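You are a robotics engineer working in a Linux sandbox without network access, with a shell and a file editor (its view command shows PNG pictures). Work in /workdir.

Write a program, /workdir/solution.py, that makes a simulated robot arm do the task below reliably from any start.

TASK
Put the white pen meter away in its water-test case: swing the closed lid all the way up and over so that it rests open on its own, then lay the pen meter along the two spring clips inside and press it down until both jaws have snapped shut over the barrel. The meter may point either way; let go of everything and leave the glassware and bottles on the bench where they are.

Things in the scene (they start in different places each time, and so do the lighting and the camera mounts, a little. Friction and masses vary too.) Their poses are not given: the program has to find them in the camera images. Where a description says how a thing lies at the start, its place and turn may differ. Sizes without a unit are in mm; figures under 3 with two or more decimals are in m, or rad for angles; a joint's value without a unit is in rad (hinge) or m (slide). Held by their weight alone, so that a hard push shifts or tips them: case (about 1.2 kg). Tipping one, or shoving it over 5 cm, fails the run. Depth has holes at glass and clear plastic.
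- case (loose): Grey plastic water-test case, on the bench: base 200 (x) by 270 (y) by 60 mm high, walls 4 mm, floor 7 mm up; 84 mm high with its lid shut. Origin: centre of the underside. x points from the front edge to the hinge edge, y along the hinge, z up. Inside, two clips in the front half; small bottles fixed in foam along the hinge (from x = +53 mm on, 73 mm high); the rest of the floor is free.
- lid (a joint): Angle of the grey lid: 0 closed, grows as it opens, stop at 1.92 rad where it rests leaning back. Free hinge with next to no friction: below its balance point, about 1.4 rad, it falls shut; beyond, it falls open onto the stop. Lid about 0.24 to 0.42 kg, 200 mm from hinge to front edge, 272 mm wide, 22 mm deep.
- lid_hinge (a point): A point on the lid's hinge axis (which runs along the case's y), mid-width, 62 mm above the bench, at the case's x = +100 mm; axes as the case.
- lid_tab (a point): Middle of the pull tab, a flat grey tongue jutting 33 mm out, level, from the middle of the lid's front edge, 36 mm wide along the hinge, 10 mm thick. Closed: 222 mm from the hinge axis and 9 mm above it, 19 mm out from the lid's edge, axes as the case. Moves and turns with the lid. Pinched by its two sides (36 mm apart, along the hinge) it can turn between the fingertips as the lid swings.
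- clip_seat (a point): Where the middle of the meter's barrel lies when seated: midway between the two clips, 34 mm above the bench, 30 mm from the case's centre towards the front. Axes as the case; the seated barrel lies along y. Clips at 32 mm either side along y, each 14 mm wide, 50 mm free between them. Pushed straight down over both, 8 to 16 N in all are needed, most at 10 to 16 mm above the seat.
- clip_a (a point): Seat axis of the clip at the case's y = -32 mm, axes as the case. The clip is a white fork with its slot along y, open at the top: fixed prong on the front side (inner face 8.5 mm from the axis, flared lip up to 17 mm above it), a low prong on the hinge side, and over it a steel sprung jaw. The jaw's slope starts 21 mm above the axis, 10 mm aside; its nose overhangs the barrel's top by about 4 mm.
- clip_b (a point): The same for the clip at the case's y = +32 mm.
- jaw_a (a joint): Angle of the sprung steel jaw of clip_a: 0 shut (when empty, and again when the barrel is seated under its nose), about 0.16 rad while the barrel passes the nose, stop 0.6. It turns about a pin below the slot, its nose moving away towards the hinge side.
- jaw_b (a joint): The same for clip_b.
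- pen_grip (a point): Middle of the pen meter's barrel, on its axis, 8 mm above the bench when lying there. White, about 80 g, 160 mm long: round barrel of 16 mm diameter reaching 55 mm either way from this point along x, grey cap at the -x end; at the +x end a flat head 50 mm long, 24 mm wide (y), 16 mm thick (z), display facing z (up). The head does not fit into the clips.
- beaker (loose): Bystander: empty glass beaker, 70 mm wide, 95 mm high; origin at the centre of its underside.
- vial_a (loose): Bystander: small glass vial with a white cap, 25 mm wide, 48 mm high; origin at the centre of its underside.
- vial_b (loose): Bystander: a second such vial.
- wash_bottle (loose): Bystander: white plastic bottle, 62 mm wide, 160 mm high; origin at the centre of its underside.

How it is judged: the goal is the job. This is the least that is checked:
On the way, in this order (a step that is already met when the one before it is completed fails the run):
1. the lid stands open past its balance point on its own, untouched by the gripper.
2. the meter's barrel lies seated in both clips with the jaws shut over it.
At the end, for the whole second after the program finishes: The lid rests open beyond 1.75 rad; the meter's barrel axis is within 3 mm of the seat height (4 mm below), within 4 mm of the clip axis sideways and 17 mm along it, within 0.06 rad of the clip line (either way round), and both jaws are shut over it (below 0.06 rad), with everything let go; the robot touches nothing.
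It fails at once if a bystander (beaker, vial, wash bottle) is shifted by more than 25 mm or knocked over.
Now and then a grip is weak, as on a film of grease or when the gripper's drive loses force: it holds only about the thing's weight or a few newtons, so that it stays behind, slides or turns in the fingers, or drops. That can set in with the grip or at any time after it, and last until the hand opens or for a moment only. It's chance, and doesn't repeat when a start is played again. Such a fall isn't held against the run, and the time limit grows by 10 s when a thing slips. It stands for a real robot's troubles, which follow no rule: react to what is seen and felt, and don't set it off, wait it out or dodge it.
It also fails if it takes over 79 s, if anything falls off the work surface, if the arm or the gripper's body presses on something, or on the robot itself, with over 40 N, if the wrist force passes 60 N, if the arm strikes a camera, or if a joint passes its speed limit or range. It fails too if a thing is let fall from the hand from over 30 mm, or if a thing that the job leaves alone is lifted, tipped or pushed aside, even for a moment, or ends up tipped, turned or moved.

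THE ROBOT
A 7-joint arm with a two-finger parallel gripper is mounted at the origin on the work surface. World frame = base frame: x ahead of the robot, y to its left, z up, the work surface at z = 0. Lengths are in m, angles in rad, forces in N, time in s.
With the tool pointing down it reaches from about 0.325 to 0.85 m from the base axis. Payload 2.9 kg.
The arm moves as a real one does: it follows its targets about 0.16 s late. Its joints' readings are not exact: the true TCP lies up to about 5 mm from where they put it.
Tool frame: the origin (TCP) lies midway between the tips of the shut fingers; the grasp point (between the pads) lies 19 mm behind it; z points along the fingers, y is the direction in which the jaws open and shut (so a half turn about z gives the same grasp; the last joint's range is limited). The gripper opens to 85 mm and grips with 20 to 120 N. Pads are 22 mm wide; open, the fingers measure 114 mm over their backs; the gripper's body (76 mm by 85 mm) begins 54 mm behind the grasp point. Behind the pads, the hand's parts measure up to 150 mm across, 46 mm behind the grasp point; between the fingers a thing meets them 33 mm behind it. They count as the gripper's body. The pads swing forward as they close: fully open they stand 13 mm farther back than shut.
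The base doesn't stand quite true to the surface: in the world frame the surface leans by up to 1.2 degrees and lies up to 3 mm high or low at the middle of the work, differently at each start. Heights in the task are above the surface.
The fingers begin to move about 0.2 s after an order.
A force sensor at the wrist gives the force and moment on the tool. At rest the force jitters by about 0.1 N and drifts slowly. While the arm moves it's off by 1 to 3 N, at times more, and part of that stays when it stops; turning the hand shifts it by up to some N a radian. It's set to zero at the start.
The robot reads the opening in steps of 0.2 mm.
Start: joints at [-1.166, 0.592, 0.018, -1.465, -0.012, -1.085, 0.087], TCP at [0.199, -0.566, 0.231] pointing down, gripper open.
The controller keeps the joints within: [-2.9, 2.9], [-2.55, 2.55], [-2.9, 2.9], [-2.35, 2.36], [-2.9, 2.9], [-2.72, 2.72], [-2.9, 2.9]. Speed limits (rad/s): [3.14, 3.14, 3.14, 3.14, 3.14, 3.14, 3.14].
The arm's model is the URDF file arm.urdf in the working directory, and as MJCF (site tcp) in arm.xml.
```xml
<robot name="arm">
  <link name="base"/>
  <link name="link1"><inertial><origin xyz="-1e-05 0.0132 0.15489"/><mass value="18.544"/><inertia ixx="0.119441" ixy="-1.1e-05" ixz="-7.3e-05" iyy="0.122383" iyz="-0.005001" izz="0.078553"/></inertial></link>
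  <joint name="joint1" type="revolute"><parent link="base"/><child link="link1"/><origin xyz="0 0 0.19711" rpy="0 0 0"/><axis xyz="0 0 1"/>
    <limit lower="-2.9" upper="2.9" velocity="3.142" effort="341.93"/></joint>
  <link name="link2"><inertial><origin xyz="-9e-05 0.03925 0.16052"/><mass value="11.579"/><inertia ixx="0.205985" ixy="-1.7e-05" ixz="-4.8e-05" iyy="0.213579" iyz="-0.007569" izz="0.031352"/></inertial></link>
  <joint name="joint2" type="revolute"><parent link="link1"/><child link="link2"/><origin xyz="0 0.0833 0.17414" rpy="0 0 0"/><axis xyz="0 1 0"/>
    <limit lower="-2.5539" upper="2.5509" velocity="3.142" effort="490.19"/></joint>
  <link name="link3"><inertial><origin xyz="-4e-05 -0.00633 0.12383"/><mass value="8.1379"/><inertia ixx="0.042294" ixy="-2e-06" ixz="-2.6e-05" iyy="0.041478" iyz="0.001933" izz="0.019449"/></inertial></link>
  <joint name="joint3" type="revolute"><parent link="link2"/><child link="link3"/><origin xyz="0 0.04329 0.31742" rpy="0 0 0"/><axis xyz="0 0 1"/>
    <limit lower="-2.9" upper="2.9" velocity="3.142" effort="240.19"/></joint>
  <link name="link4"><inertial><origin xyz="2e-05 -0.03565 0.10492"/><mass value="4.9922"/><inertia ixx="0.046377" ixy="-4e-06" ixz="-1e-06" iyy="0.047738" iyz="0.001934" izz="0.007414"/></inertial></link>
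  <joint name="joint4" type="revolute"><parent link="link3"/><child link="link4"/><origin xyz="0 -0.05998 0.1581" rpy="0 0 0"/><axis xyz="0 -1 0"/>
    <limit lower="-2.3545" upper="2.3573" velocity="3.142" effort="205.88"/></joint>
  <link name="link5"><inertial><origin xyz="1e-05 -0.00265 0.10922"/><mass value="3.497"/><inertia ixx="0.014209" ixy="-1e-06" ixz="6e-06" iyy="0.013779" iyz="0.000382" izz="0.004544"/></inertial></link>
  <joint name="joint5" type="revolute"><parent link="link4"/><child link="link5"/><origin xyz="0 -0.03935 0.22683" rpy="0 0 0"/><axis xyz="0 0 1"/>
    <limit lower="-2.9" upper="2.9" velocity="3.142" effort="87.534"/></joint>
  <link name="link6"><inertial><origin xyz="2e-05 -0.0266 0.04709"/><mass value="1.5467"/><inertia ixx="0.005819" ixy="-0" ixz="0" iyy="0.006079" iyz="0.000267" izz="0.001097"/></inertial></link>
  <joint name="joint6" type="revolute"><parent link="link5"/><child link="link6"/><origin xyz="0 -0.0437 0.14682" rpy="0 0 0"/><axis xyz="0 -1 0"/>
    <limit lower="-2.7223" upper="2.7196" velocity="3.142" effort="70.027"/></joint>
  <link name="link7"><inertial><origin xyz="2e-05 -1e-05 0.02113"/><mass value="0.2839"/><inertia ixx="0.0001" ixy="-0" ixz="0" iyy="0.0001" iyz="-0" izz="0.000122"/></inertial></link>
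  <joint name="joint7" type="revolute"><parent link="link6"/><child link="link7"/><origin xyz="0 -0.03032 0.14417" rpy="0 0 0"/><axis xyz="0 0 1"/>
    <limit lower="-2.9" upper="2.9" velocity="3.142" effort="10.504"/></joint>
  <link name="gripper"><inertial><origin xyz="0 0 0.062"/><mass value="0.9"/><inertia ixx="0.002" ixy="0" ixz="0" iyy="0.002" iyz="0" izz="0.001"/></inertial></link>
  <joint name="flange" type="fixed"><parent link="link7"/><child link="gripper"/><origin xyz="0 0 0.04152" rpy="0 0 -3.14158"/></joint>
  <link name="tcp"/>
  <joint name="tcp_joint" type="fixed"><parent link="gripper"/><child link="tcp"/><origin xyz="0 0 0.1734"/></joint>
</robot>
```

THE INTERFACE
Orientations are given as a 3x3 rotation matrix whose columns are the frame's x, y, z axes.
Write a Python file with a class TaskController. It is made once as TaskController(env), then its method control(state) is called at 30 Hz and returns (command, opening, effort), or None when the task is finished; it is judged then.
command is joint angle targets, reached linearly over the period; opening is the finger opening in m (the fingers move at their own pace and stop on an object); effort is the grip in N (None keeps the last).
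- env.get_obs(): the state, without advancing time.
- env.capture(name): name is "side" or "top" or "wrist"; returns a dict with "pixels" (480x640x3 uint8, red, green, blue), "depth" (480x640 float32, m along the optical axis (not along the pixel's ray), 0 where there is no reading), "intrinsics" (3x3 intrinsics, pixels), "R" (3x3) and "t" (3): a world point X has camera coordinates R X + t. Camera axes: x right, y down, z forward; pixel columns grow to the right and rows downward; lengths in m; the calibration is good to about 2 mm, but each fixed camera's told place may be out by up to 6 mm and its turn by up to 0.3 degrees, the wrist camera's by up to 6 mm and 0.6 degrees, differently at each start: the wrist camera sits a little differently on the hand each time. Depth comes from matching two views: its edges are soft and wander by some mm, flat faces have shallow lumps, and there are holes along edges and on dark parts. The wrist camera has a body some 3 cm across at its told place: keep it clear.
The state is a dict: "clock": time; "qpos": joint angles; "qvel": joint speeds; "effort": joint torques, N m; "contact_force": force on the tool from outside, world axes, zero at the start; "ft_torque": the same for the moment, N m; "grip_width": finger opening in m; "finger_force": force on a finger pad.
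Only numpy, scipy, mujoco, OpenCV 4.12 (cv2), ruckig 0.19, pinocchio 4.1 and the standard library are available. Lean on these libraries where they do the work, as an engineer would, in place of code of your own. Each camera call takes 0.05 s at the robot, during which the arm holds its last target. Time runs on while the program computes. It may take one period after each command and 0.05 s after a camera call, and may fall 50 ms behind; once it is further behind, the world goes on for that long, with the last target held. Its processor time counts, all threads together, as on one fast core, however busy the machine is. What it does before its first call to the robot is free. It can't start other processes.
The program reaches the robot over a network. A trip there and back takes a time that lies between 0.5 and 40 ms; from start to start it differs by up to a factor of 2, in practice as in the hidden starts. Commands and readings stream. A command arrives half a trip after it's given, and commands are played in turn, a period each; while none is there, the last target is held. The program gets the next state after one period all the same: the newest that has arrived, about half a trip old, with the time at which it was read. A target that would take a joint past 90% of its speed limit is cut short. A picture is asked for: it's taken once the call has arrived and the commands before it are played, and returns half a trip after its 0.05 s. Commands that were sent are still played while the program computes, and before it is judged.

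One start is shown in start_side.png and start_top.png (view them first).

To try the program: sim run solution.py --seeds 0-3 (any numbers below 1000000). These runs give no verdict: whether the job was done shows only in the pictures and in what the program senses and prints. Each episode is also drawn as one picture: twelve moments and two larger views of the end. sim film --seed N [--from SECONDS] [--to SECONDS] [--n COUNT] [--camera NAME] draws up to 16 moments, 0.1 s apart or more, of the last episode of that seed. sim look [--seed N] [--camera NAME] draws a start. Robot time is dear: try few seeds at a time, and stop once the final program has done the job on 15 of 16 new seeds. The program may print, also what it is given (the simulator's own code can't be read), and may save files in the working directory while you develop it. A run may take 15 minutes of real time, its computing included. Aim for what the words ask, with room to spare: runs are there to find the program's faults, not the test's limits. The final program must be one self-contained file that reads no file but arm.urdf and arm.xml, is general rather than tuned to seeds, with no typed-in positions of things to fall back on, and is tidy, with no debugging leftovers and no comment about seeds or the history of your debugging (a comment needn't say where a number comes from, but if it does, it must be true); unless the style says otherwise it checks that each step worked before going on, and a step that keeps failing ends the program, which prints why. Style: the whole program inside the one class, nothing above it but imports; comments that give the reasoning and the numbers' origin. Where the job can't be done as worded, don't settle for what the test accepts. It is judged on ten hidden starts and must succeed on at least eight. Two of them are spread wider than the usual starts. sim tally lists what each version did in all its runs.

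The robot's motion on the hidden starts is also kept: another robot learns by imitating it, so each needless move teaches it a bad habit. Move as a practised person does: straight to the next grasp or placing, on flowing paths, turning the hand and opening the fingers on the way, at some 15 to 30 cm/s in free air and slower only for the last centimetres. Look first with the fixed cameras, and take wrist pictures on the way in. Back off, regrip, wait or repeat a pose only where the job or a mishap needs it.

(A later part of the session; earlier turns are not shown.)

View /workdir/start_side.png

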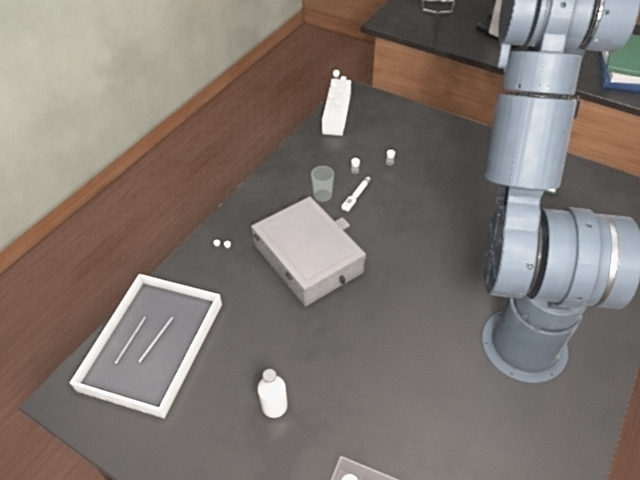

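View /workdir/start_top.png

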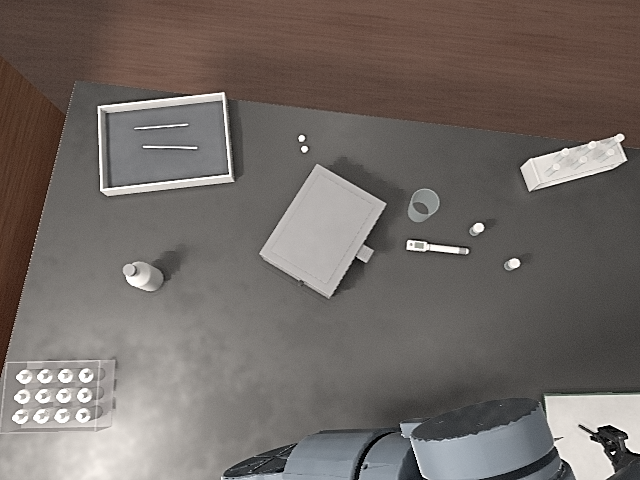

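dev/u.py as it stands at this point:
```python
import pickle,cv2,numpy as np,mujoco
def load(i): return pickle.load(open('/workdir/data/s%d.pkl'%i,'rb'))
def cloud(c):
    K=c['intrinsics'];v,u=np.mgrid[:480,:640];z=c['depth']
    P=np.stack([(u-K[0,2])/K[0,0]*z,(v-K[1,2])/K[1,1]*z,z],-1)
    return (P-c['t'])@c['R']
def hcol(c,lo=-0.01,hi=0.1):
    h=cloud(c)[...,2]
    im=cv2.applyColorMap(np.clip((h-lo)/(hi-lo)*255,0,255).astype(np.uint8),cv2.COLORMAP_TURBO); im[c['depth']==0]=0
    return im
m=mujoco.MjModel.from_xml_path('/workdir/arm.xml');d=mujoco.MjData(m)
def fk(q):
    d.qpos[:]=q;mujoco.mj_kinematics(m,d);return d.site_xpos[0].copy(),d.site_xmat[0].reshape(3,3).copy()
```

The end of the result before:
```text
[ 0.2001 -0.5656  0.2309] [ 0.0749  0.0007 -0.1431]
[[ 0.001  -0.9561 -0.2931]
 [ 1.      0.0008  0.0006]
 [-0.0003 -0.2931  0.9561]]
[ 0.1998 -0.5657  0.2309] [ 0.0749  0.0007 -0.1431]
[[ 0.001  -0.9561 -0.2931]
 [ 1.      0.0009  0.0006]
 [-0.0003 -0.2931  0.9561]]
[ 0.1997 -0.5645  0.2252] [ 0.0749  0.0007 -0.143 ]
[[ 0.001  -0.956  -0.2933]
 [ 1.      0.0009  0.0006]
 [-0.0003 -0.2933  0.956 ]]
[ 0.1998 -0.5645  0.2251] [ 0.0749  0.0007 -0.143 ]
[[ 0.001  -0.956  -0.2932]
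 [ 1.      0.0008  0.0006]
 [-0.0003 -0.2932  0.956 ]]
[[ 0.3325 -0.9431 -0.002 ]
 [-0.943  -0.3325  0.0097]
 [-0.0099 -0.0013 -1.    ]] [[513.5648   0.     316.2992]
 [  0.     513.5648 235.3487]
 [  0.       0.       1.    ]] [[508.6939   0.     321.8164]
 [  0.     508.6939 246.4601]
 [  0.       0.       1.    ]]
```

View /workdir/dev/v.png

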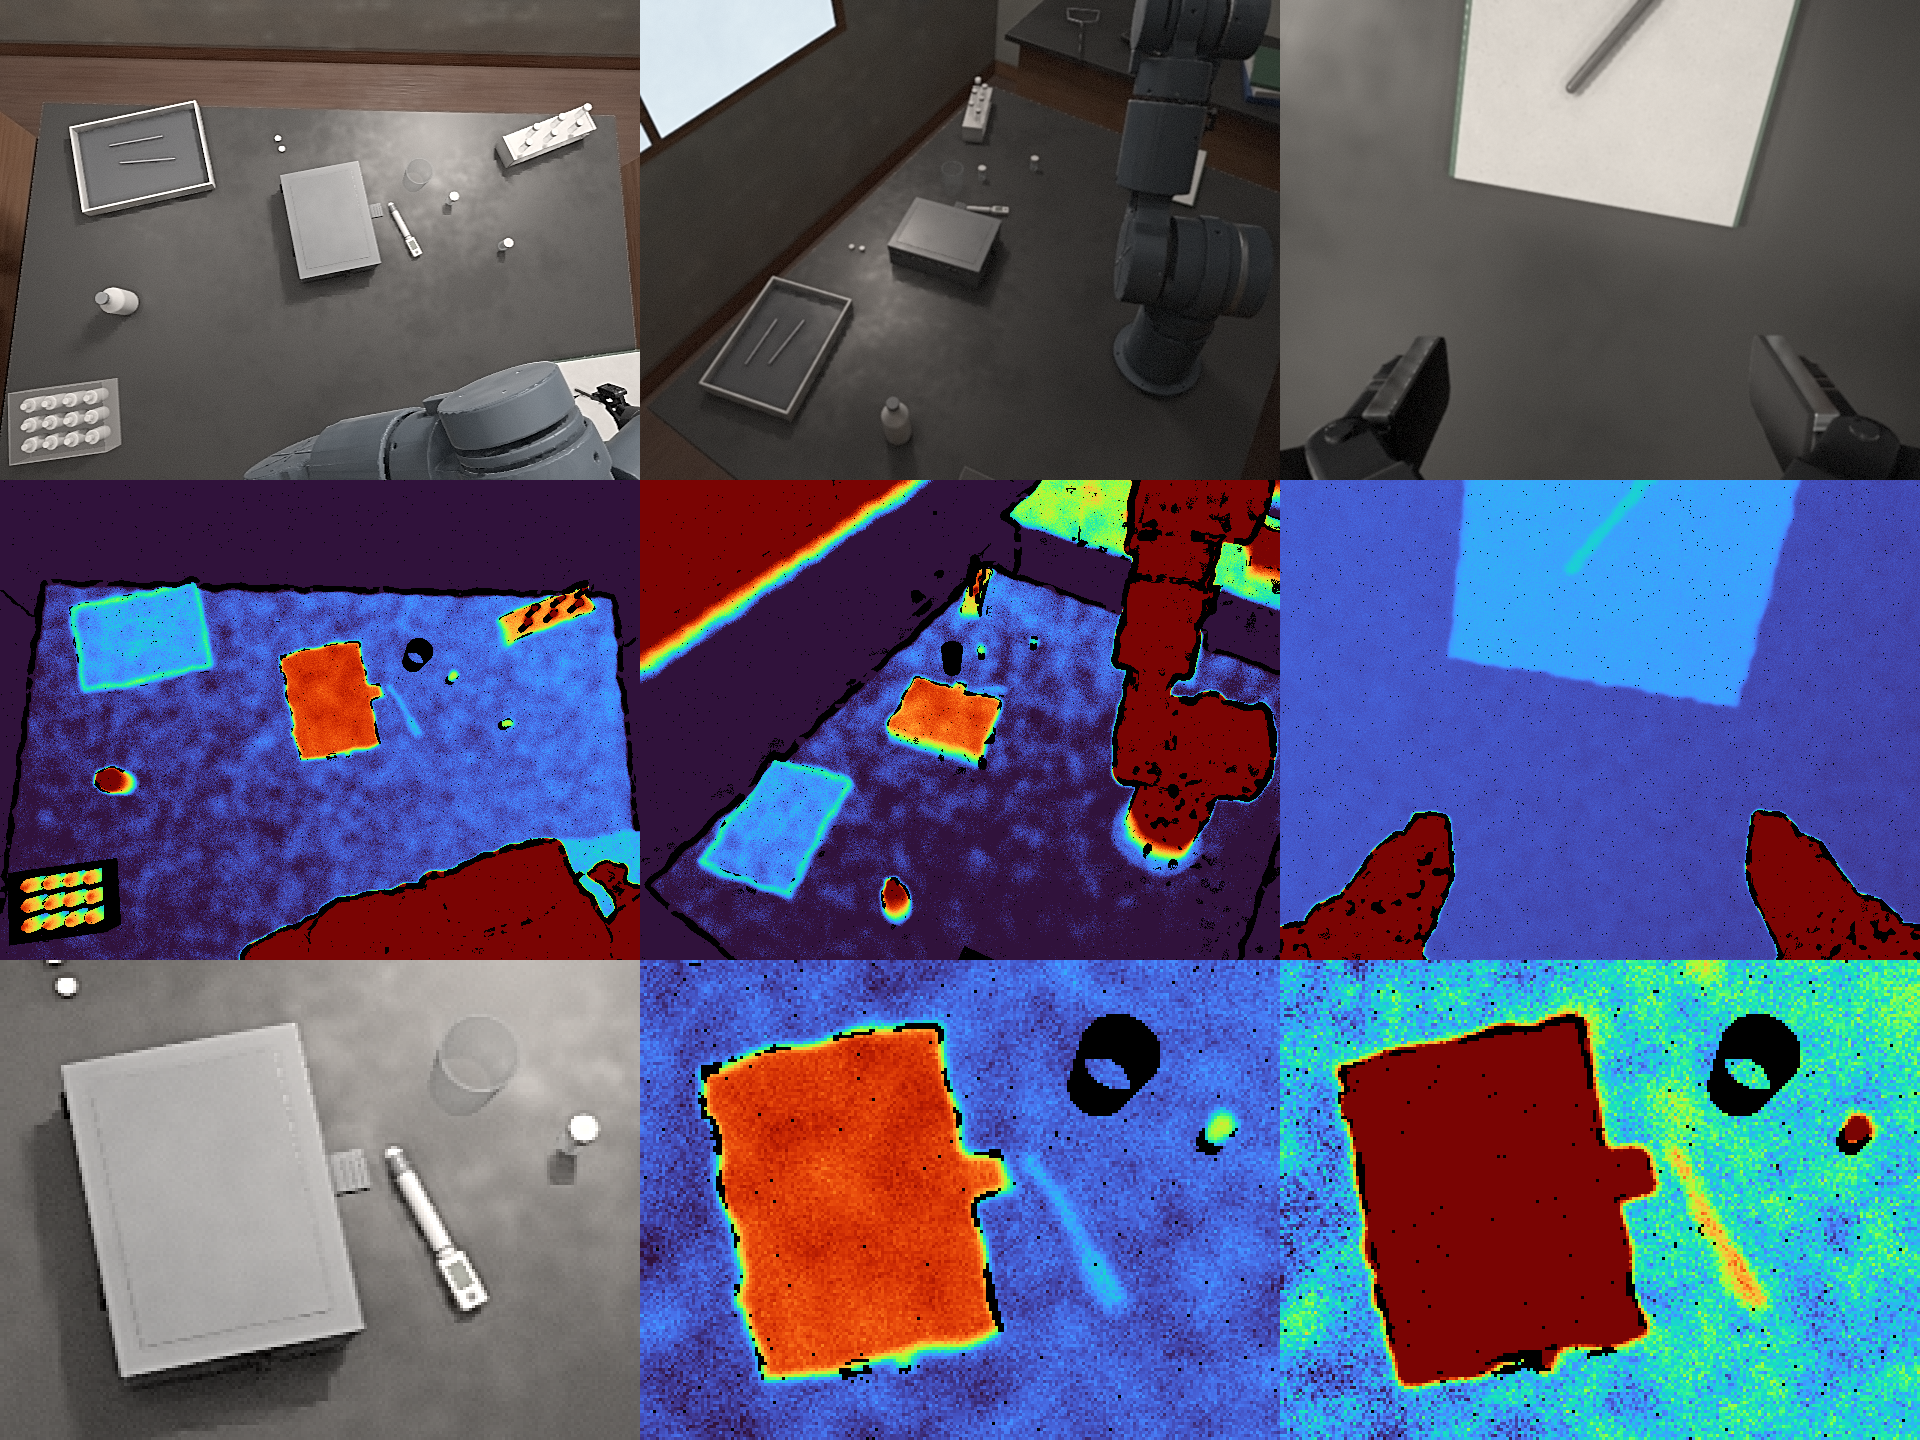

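```bash
cd /workdir/dev; python -c "import matplotlib" ; python - <<'E'
from u import *
np.set_printoptions(precision=4,suppress=True)
rows=[]
for i in range(6):
    D=load(i);p,R=fk(D['st']['qpos']);c=D['wrist']
    P=(cloud(c)-p)@R*1000
    ok=(c['depth']>0)&(c['depth']<0.2)
    Q=P[ok]
    def sc(a,b,ca,cb,w=320,s=6):
        im=np.full((300,w,3),255,np.uint8)
        for g in range(-100,101,10):
            cv2.line(im,(int(w/2+(g-ca)*s),0),(int(w/2+(g-ca)*s),300),(200,200,200) if g else (0,0,255));cv2.line(im,(0,int(150+(g-cb)*s)),(w,int(150+(g-cb)*s)),(200,200,200) if g else (0,0,255))
        u=(w/2+(a-ca)*s).astype(int);v=(150+(b-cb)*s).astype(int);k=(u>=0)&(u<w)&(v>=0)&(v<300);im[v[k],u[k]]=0
        return im
    k=Q[:,2]>-45
    im=np.clip(c['pixels'][180:,:,::-1]*2.,0,255).astype(np.uint8)
    cs,_=cv2.findContours(ok[180:].astype(np.uint8),cv2.RETR_EXTERNAL,1);cv2.drawContours(im,cs,-1,(0,255,0),1)
    rows.append(np.hstack([im,sc(Q[:,1],Q[:,2],0,-25,760),sc(Q[:,0],Q[:,2],0,-25,240),sc(Q[k,0],np.abs(Q[k,1]),0,45,240)]))
cv2.imwrite('v.png',np.vstack(rows))
E
```

View /workdir/dev/v.png

```text
Traceback (most recent call last):
  File "<string>", line 1, in <module>
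    import matplotlib
ModuleNotFoundError: No module named 'matplotlib'
```

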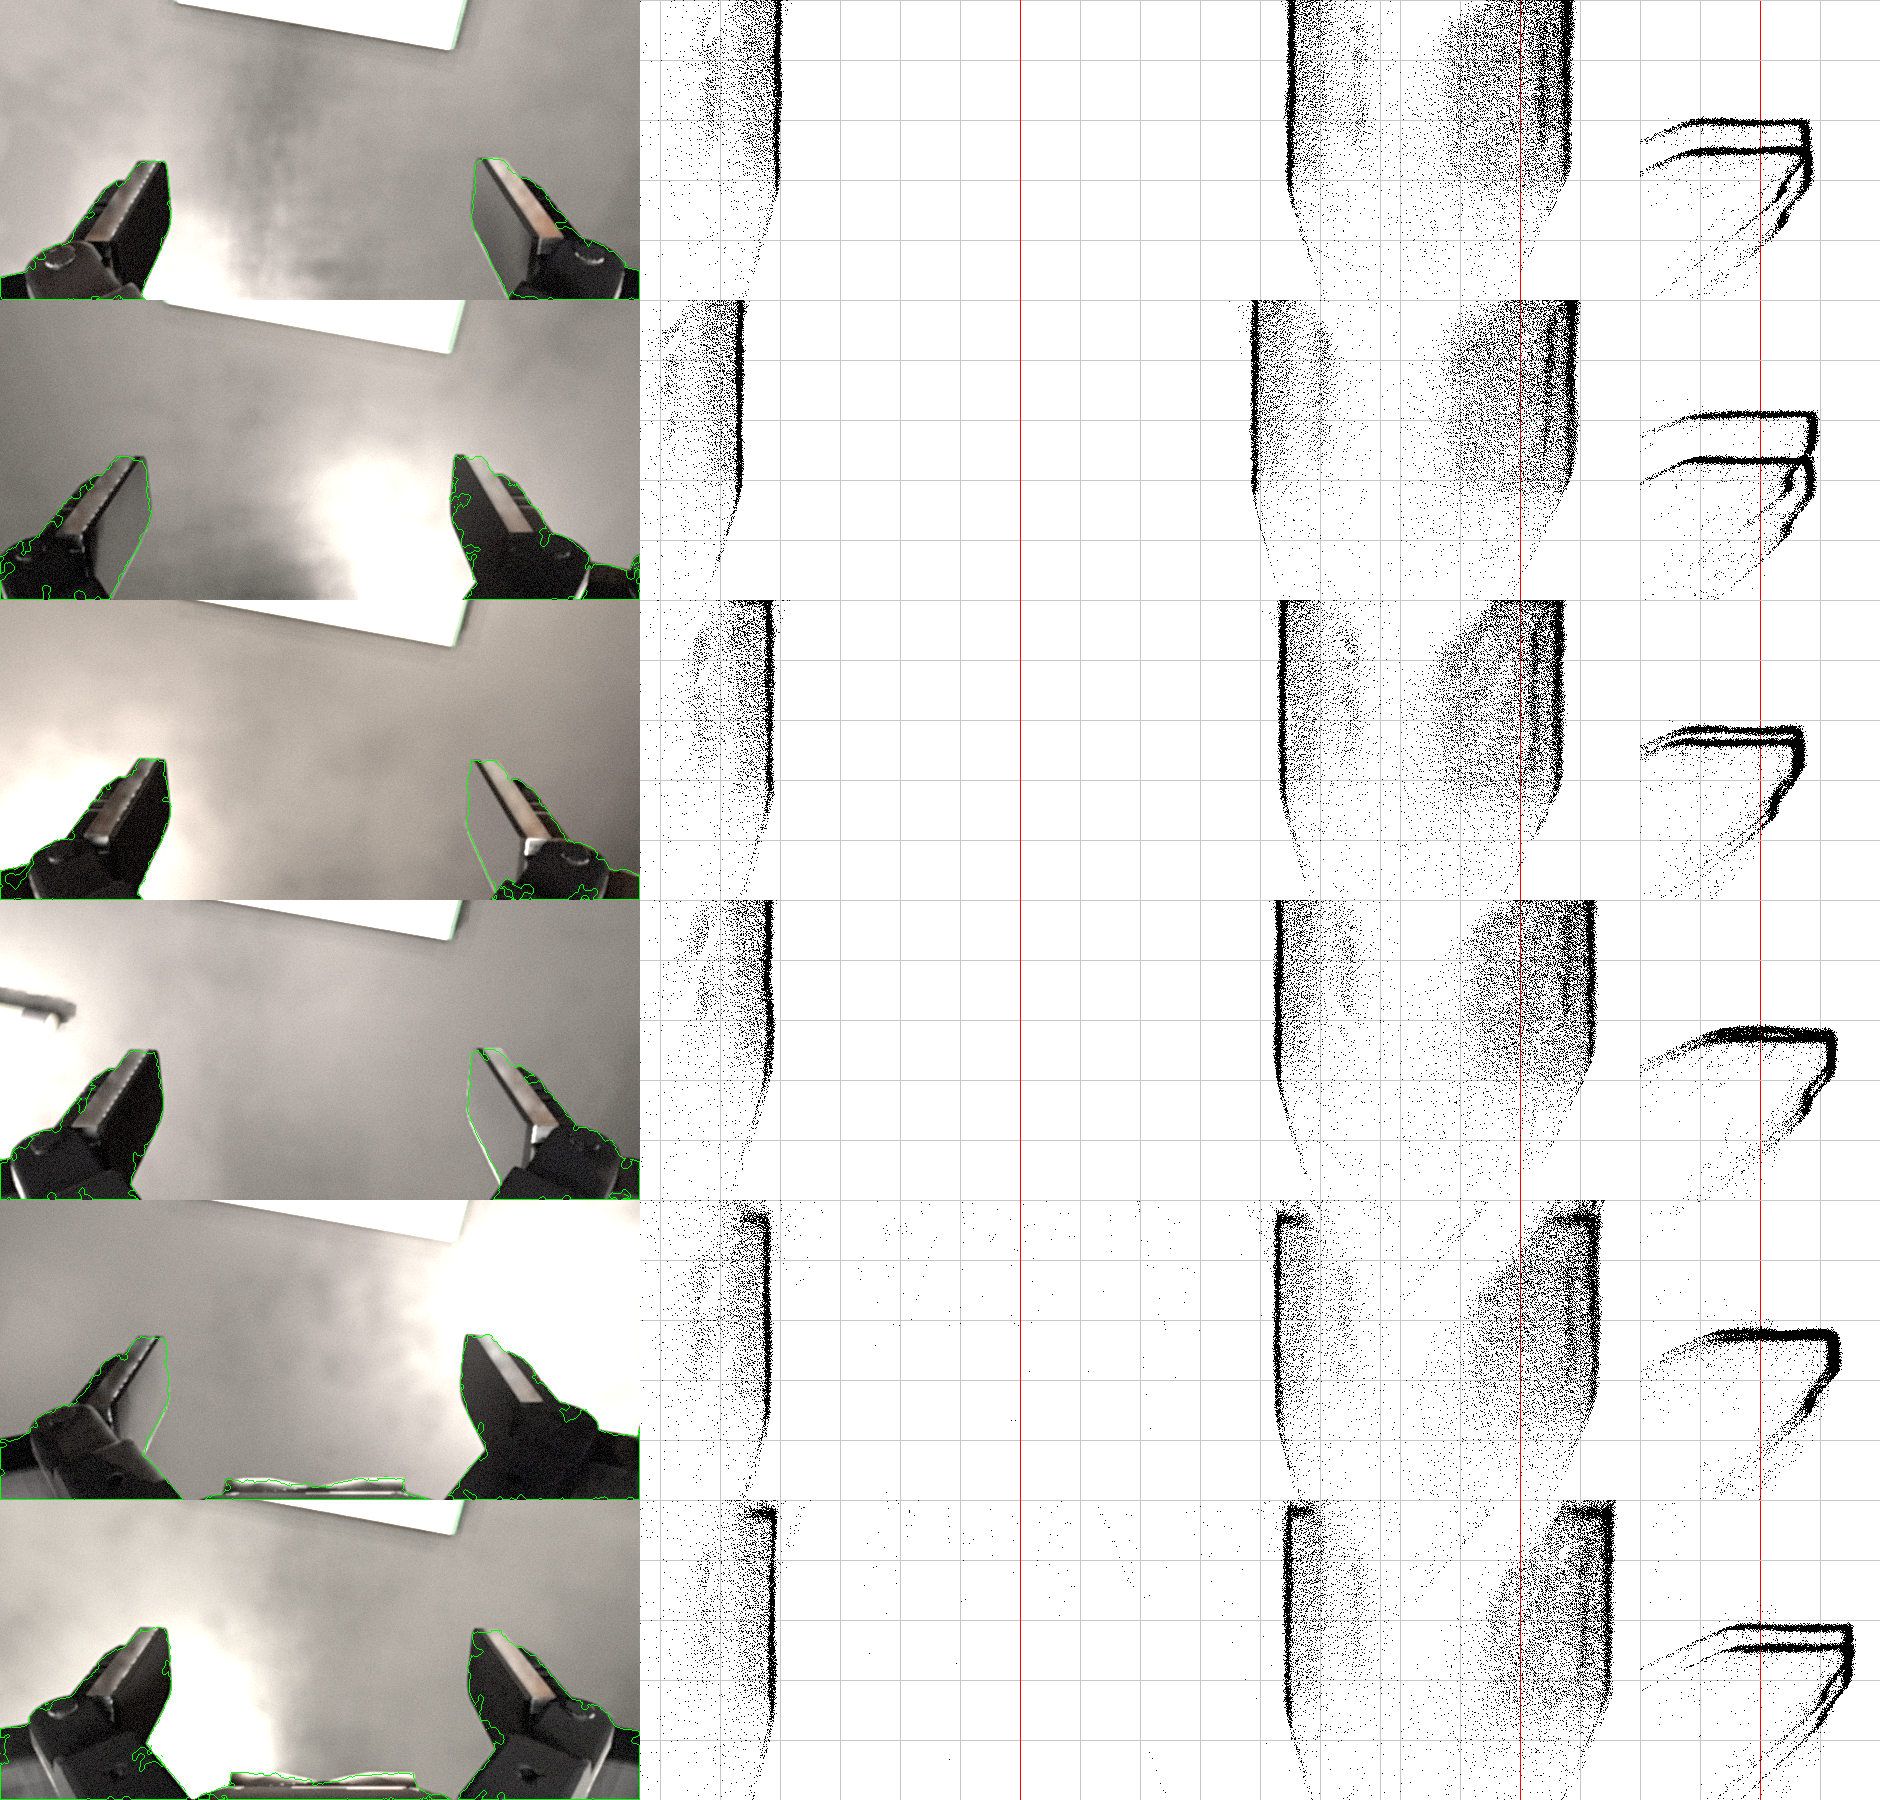

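```bash
cd /workdir/dev; cat > cal.py <<'E'
from u import *
from scipy import ndimage as ndi
np.set_printoptions(precision=2,suppress=True,linewidth=200)
def mode(v,w):
    h,e=np.histogram(v,np.arange(v.min()-w,v.max()+w,w/2));m=e[np.argmax(ndi.uniform_filter1d(h*1.,3))]+w/4
    for _ in range(3): m=v[abs(v-m)<w].mean()
    return m
A=[]
for i in range(20):
    D=load(i);p,R=fk(D['st']['qpos']);c=D['wrist']
    Rc=np.array([[0.001,-0.956,-0.2932],[1,0.0008,0.0006],[-0.0003,-0.2932,0.956]]);o=np.array([74.9,.7,-143.05])
    K=c['intrinsics'];v,u=np.mgrid[:480,:640];z=c['depth']*1000
    ray=np.stack([(u-K[0,2])/K[0,0],(v-K[1,2])/K[1,1],np.ones_like(u)],-1)@Rc.T
    P=o+ray*z[...,None]
    Q=P[(z>0)&(P[...,2]>-40)&(P[...,2]<-24)]
    out=[]
    g=c['pixels'].astype(np.float32).mean(2)
    for s in(-1,1):
        F=Q[Q[:,1]*s>0]
        y=mode(F[:,1],1.);x=mode(F[:,0],1.)
        y=np.median(F[(F[:,0]<x-4)&(F[:,0]>x-15)&(abs(F[:,1]-y)<2),1])
        x=np.median(F[((F[:,1]-y)*s>1.5)&((F[:,1]-y)*s<5)&(abs(F[:,0]-x)<2),0])
        zs=np.arange(-26,0,.2)
        X=np.stack(np.broadcast_arrays(x,y+s*np.arange(1,5.1,.5)[:,None],zs[None]),-1)
        C=(X-o)@Rc;uu=C[...,0]/C[...,2]*K[0,0]+K[0,2];vv=C[...,1]/C[...,2]*K[1,1]+K[1,2]
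        pr=ndi.map_coordinates(g,[vv,uu],order=1)
        gr=np.abs(ndi.gaussian_filter1d(pr,2,axis=1,order=1)).mean(0)
        near=ndi.map_coordinates(((z>0)&(z<220))*1.,[vv,uu],order=1).mean(0)
        far=ndi.map_coordinates(((z>220))*1.,[vv,uu],order=1).mean(0)
        out+=[x,y,zs[gr.argmax()],-26+.2*(1-far).sum()]
    o_=np.array(out);A.append([(o_[0]+o_[4])/2,(o_[1]+o_[5])/2,o_[5]-o_[1],(o_[2]+o_[6])/2,(o_[3]+o_[7])/2]);print(i,o_,np.array(A[-1]))
A=np.array(A);print(A.mean(0),A.std(0),(A[:,3]-A[:,4]).std())
E
python cal.py
```

```text
0 [  7.55 -40.48 -19.6  -17.85   7.88  45.17 -18.4  -16.68] [  7.71   2.35  85.65 -19.   -17.26]
1 [  8.26 -46.79 -18.2  -17.88   8.76  39.06 -18.   -16.95] [  8.51  -3.87  85.85 -18.1  -17.42]
2 [  6.61 -41.72 -16.4  -15.01   6.1   43.77 -16.4  -13.73] [  6.36   1.02  85.49 -16.4  -14.37]
3 [ 12.   -41.78 -21.6  -20.04  11.87  43.08 -20.4  -18.63] [ 11.94   0.65  84.86 -21.   -19.33]
4 [ 12.07 -42.19 -13.8  -12.08  12.71  42.89 -13.8  -12.22] [ 12.39   0.35  85.08 -13.8  -12.15]
5 [ 14.67 -41.3  -13.6  -11.66  14.68  44.59 -14.2  -12.8 ] [ 14.67   1.65  85.89 -13.9  -12.23]
6 [ 10.63 -40.56 -21.6  -19.98  11.19  44.94 -22.   -19.41] [ 10.91   2.19  85.5  -21.8  -19.7 ]
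7 [ 10.51 -44.13 -18.8  -16.07  11.22  41.4  -18.8  -16.39] [ 10.86  -1.37  85.53 -18.8  -16.23]
8 [ 10.02 -44.32 -18.8  -17.76   9.95  40.59 -20.   -18.09] [  9.98  -1.86  84.91 -19.4  -17.92]
9 [ 10.87 -40.22 -18.8  -17.01  11.08  45.37 -19.   -16.79] [ 10.97   2.58  85.59 -18.9  -16.9 ]
10 [  7.64 -45.84 -15.6  -12.51   7.89  38.98 -14.8  -13.03] [  7.77  -3.43  84.82 -15.2  -12.77]
11 [  6.26 -40.89 -15.8  -13.11   6.33  44.22 -16.   -13.24] [  6.29   1.66  85.11 -15.9  -13.17]
12 [ 13.02 -42.93 -21.   -19.2   12.66  42.77 -20.   -17.45] [ 12.84  -0.08  85.7  -20.5  -18.33]
13 [ 10.88 -39.82 -19.8  -17.54  10.47  46.07 -19.4  -17.78] [ 10.67   3.12  85.9  -19.6  -17.66]
14 [  8.5  -40.93 -18.6  -16.28   8.55  44.52 -18.4  -15.48] [  8.53   1.79  85.45 -18.5  -15.88]
15 [ 12.3  -47.67 -23.   -19.89  12.27  37.54 -21.6  -19.94] [ 12.29  -5.06  85.21 -22.3  -19.91]
16 [  7.93 -43.74 -20.4  -18.34   7.91  42.09 -20.8  -19.62] [  7.92  -0.82  85.83 -20.6  -18.98]
17 [ 15.03 -43.31 -21.6  -20.49  14.52  41.87 -21.6  -19.37] [ 14.78  -0.72  85.18 -21.6  -19.93]
18 [  8.05 -41.46 -21.8  -19.85   7.38  43.81 -21.8  -19.82] [  7.72   1.17  85.27 -21.8  -19.84]
19 [  9.83 -45.63 -17.2  -15.16   9.01  39.98 -17.2  -14.96] [  9.42  -2.83  85.61 -17.2  -15.06]
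[ 10.13  -0.08  85.42 -18.72 -16.75] [2.47 2.29 0.34 2.54 2.6 ] 0.46242691482792186
```

```bash
cd /workdir/dev; cat > core.py <<'E'
import cv2, mujoco, numpy as np, pickle
from ruckig import InputParameter, OutputParameter, Ruckig, Result, Synchronization
from scipy import ndimage
from scipy.spatial.transform import Rotation
class Core:
    DT=1/30
    def __init__(s, env):
        s.env=env; cv2.setNumThreads(1)
        s.model=mujoco.MjModel.from_xml_path('arm.xml'); s.data=mujoco.MjData(s.model)
        s.otg=Ruckig(6,s.DT); s.inp=InputParameter(6); s.out=OutputParameter(6)
        s.inp.max_acceleration=[.9]*3+[4]*3; s.inp.max_jerk=[6]*3+[25]*3
        s.inp.synchronization=Synchronization.Phase
        s.opening=.085; s.effort=20; s.log=[]; s.pics=[]; s.tag=''
        s.Rb=np.eye(3); s.pb=np.zeros(3); s.mount=np.zeros(3)
        s.script=s.run()
    def control(s,st):
        s.st=st
        try: next(s.script)
        except StopIteration:
            pickle.dump(dict(log=s.log,pics=s.pics,Rb=s.Rb,pb=s.pb,mount=s.mount,case=s.case),open('/workdir/data/x_%.4f.pkl'%s.pics[0]['t'][0],'wb'));print('x_%.4f'%s.pics[0]['t'][0]);return None
        s.log.append(dict(st,cmd=s.q.copy(),pose=s.pose(),tcp=s.tcp(),tag=s.tag,open=s.opening))
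        return s.q.copy(),s.opening,s.effort
    def cap(s,n):
        c=s.env.capture(n); s.pics.append(dict(c,name=n,tag=s.tag,st=s.st,st2=s.env.get_obs())); return c
    def fk(s,q):
        s.data.qpos[:]=q; mujoco.mj_kinematics(s.model,s.data)
        return s.data.site_xpos[0].copy(), s.data.site_xmat[0].reshape(3,3).copy()
    def tcp(s): return s.Rb.T@(s.fk(s.st['qpos'])[0]-s.pb)
    def pose(s): return np.array(s.inp.current_position)
    def rot(s,pose): return Rotation.from_euler('ZYX',[pose[3],pose[4],pose[5]+np.pi]).as_matrix()
    def ik(s,pose,q,n=4):
        p=s.Rb@pose[:3]+s.pb;R=s.Rb@s.rot(pose);q=q.copy();J=np.zeros((6,7))
        for _ in range(n):
            p0,R0=s.fk(q);e=np.r_[p-p0,Rotation.from_matrix(R@R0.T).as_rotvec()]
            mujoco.mj_comPos(s.model,s.data);mujoco.mj_jacSite(s.model,s.data,J[:3],J[3:],0);J[:,2]=0
            q+=J.T@np.linalg.solve(J@J.T+1e-5*np.eye(6),e)
        return q
    def place(s,pose):
        s.inp.current_position=list(pose);s.inp.current_velocity=[0]*6;s.inp.current_acceleration=[0]*6;s.q=s.ik(np.array(pose),s.q)
    def move(s,goal,v=.28,blend=0,until=None):
        d=goal[:3]-s.pose()[:3];n=np.linalg.norm(d)
        s.inp.max_velocity=[v*(abs(d).max()/n if n>1e-6 else 1)]*3+[1.5]*3;s.inp.target_position=list(goal)
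        while True:
            r=s.otg.update(s.inp,s.out);s.out.pass_to_input(s.inp);s.q=s.ik(s.pose(),s.q);yield
            if until and until(): s.place(s.pose());return True
            if r==Result.Finished or np.linalg.norm(goal[:3]-s.pose()[:3])<blend: return False
    def wait(s,t):
        for _ in range(round(t/s.DT)): yield
    def cloud(s,c):
        K=c['intrinsics'];v,u=np.mgrid[:480,:640];z=c['depth']
        P=np.stack([(u-K[0,2])/K[0,0]*z,(v-K[1,2])/K[1,1]*z,z],-1)
        return ((P-c['t'])@c['R']-s.pb)@s.Rb
    def start(s):
        s.q=s.st['qpos'].copy()
        c=s.cap('top');s.cap('wrist');P=s.cloud(c)[::4,::4].reshape(-1,3)
        P=P[(abs(P[:,2])<.03)&(P[:,0]>.2)&(P[:,0]<.9)&(abs(P[:,1])<.6)];A=np.c_[P[:,:2],np.ones(len(P))];k=np.ones(len(P),bool)
        for t in(.012,.007,.005,.005):
            w=np.linalg.lstsq(A[k],P[k,2],rcond=None)[0];k=abs(A@w-P[:,2])<t
        s.Rb=Rotation.from_rotvec([w[1],-w[0],0]).as_matrix();s.pb=np.array([0,0,w[2]])
        P=s.cloud(c);m=((abs(P[...,2]-.08)<.02)&(c['depth']>0)).astype(np.uint8)
        n,L,S,_=cv2.connectedComponentsWithStats(m);i=1+S[1:,4].argmax();m=(L==i).astype(np.uint8)
        b=cv2.morphologyEx(cv2.morphologyEx(m,cv2.MORPH_CLOSE,np.ones((3,3))),cv2.MORPH_OPEN,cv2.getStructuringElement(2,(31,31)))&m
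        (cx,cy),(a,bb),an=cv2.minAreaRect(P[b>0][:,:2].astype(np.float32));an=np.radians(an)+(np.pi/2 if a>bb else 0)
        x=(P[m>0][:,:2]-[cx,cy])@[np.cos(an),np.sin(an)]
        if (x>.11).sum()>(x<-.11).sum(): an+=np.pi
        s.case=np.array([cx,cy,(an+np.pi)%(2*np.pi)-np.pi]);print('plane',w,'case',s.case,a,bb)
        p,R=s.fk(s.q);e=Rotation.from_matrix(s.Rb.T@R@np.diag([1,-1,-1])).as_euler('ZYX');s.place(np.r_[s.tcp(),e])
E
cat > exp1.py <<'E'
import sys;sys.path.insert(0,'/workdir/dev')
exec(open('/workdir/dev/core.py').read())
class TaskController(Core):
    def run(s):
        s.start();cx,cy,a=s.case;ex=np.array([np.cos(a),np.sin(a)])
        g=np.r_[.36,-.33,.03,-.9,0,0];s.tag='go';s.opening=.016
        yield from s.move(g);yield from s.wait(.6);s.cap('wrist')
        f0=s.st['contact_force'].copy();g[2]=-.012;s.tag='touch'
        yield from s.move(g,.01,until=lambda:(s.st['contact_force']-f0)[2]>4)
        s.tag='hold';yield from s.wait(.4);s.cap('wrist')
        g[2]=.03;s.tag='up';yield from s.move(g,.1)
        for o in(0,.036):
            s.opening=o;yield from s.wait(.8);s.cap('wrist')
        s.opening=.056;g[2]=.15;yield from s.move(g,blend=.05)
        g=np.r_[s.case[:2]-.122*ex,.15,a-np.pi,0,0];s.tag='tab'
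        yield from s.move(g,blend=.08);s.cap('wrist')
        yield from s.move(g,blend=.01);s.cap('wrist')
        yield from s.move(g);yield from s.wait(.6);s.cap('wrist')
E
cd ..; sim run dev/exp1.py --seeds 4-5; python - <<'E'
import sys;sys.path.insert(0,'dev')
from u import *;from core import *
for i in range(20):
    D=load(i)
    class E:
        capture=lambda s,n:D[n]
        get_obs=lambda s:D['st']
    Core.run=lambda s:None
    c=Core(E());c.st=D['st'];c.start()
E
```

```text
seed 4: ran (12.43 s)
  peaks (forces smoothed over 0.04 s; joint_speed as a share of its limit): {'wrist_N': 34.95, 'joint_speed': 0.4}
  printed:
    plane [-0.01136686 -0.00114999  0.00130011] case [0.54015434 0.19499117 1.1485034 ] 0.21755582094192505 0.27540096640586853
    x_-0.0115
seed 5: ran (13.58 s, 0.06 s of it while the program computed)
  peaks (forces smoothed over 0.04 s; joint_speed as a share of its limit): {'wrist_N': 36.33, 'joint_speed': 0.42}
  printed:
    plane [-0.00216674  0.01818974  0.00493117] case [0.56889337 0.03850251 1.31981483] 0.20896072685718536 0.27225813269615173
    x_0.0756
seed 4 drawn, picture: /workdir/pics/film_22_4.png
seed 5 drawn, picture: /workdir/pics/film_22_5.png
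2 run
plane [-2.27843214e-05  1.28915324e-02  4.99797354e-03] case [0.58501017 0.02442321 1.10671268] 0.21286165714263916 0.2782624065876007
plane [-0.02059142  0.00297573  0.01174777] case [0.45368642 0.14021541 1.84535607] 0.27662038803100586 0.20863160490989685
plane [0.00591357 0.01376681 0.00189281] case [0.63742852 0.10705137 1.16691849] 0.21126775443553925 0.27744728326797485
plane [ 0.02031571  0.00230702 -0.01624758] case [ 0.64215136 -0.00783778  1.59997568] 0.283489853143692 0.20675639808177948
plane [-0.01136686 -0.00114999  0.00130011] case [0.54015434 0.19499117 1.1485034 ] 0.21755582094192505 0.27540096640586853
plane [-0.00216674  0.01818974  0.00493117] case [0.56889337 0.03850251 1.31981483] 0.20896072685718536 0.27225813269615173
plane [-0.0137417   0.00183226  0.01277971] case [0.55796343 0.08370826 1.34467384] 0.2096082717180252 0.2773289680480957
plane [ 0.01337229  0.01581972 -0.01056183] case [0.50456834 0.16830234 1.27406905] 0.21024133265018463 0.2769679129123688
plane [-0.00738164 -0.0030672   0.00377324] case [0.45578912 0.09004925 1.72754994] 0.2738589346408844 0.210503950715065
plane [-0.01126209 -0.00727919  0.00806829] case [0.51016307 0.18524091 1.72491917] 0.2783004343509674 0.20705591142177582
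plane [-0.01448376  0.01215     0.01589615] case [0.53712708 0.04000431 1.19506305] 0.20889043807983398 0.2752964198589325
plane [ 0.00471735 -0.00722311 -0.00120349] case [0.62705475 0.07139559 1.12070905] 0.21196258068084717 0.2762849032878876
plane [ 0.01452289 -0.00603089 -0.0084801 ] case [0.46029913 0.19246878 1.2315883 ] 0.2140282541513443 0.2736331522464752
plane [-0.00478802  0.00728038  0.00819444] case [0.61308736 0.01415646 1.31282523] 0.21149231493473053 0.2720559537410736
plane [ 0.00761506 -0.00890026 -0.00501279] case [0.64944357 0.0021642  1.7738426 ] 0.28160780668258667 0.20826880633831024
plane [0.00065291 0.01787    0.00018623] case [0.51761121 0.08422278 1.13314109] 0.21150144934654236 0.2741851806640625
plane [-0.00287854 -0.01209323  0.00871178] case [0.48074394 0.19303977 1.37619981] 0.20778129994869232 0.2753484845161438
plane [ 0.00239903  0.01774536 -0.00201386] case [0.52156323 0.10463476 1.39407242] 0.21254652738571167 0.2756766974925995
plane [ 0.01656548  0.00697834 -0.00706062] case [0.64898664 0.06943962 1.16608546] 0.21140329539775848 0.27580389380455017
plane [ 0.01375989  0.01192122 -0.0152625 ] case [0.57291955 0.1732271  1.16659772] 0.2120683342218399 0.2762841284275055
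```

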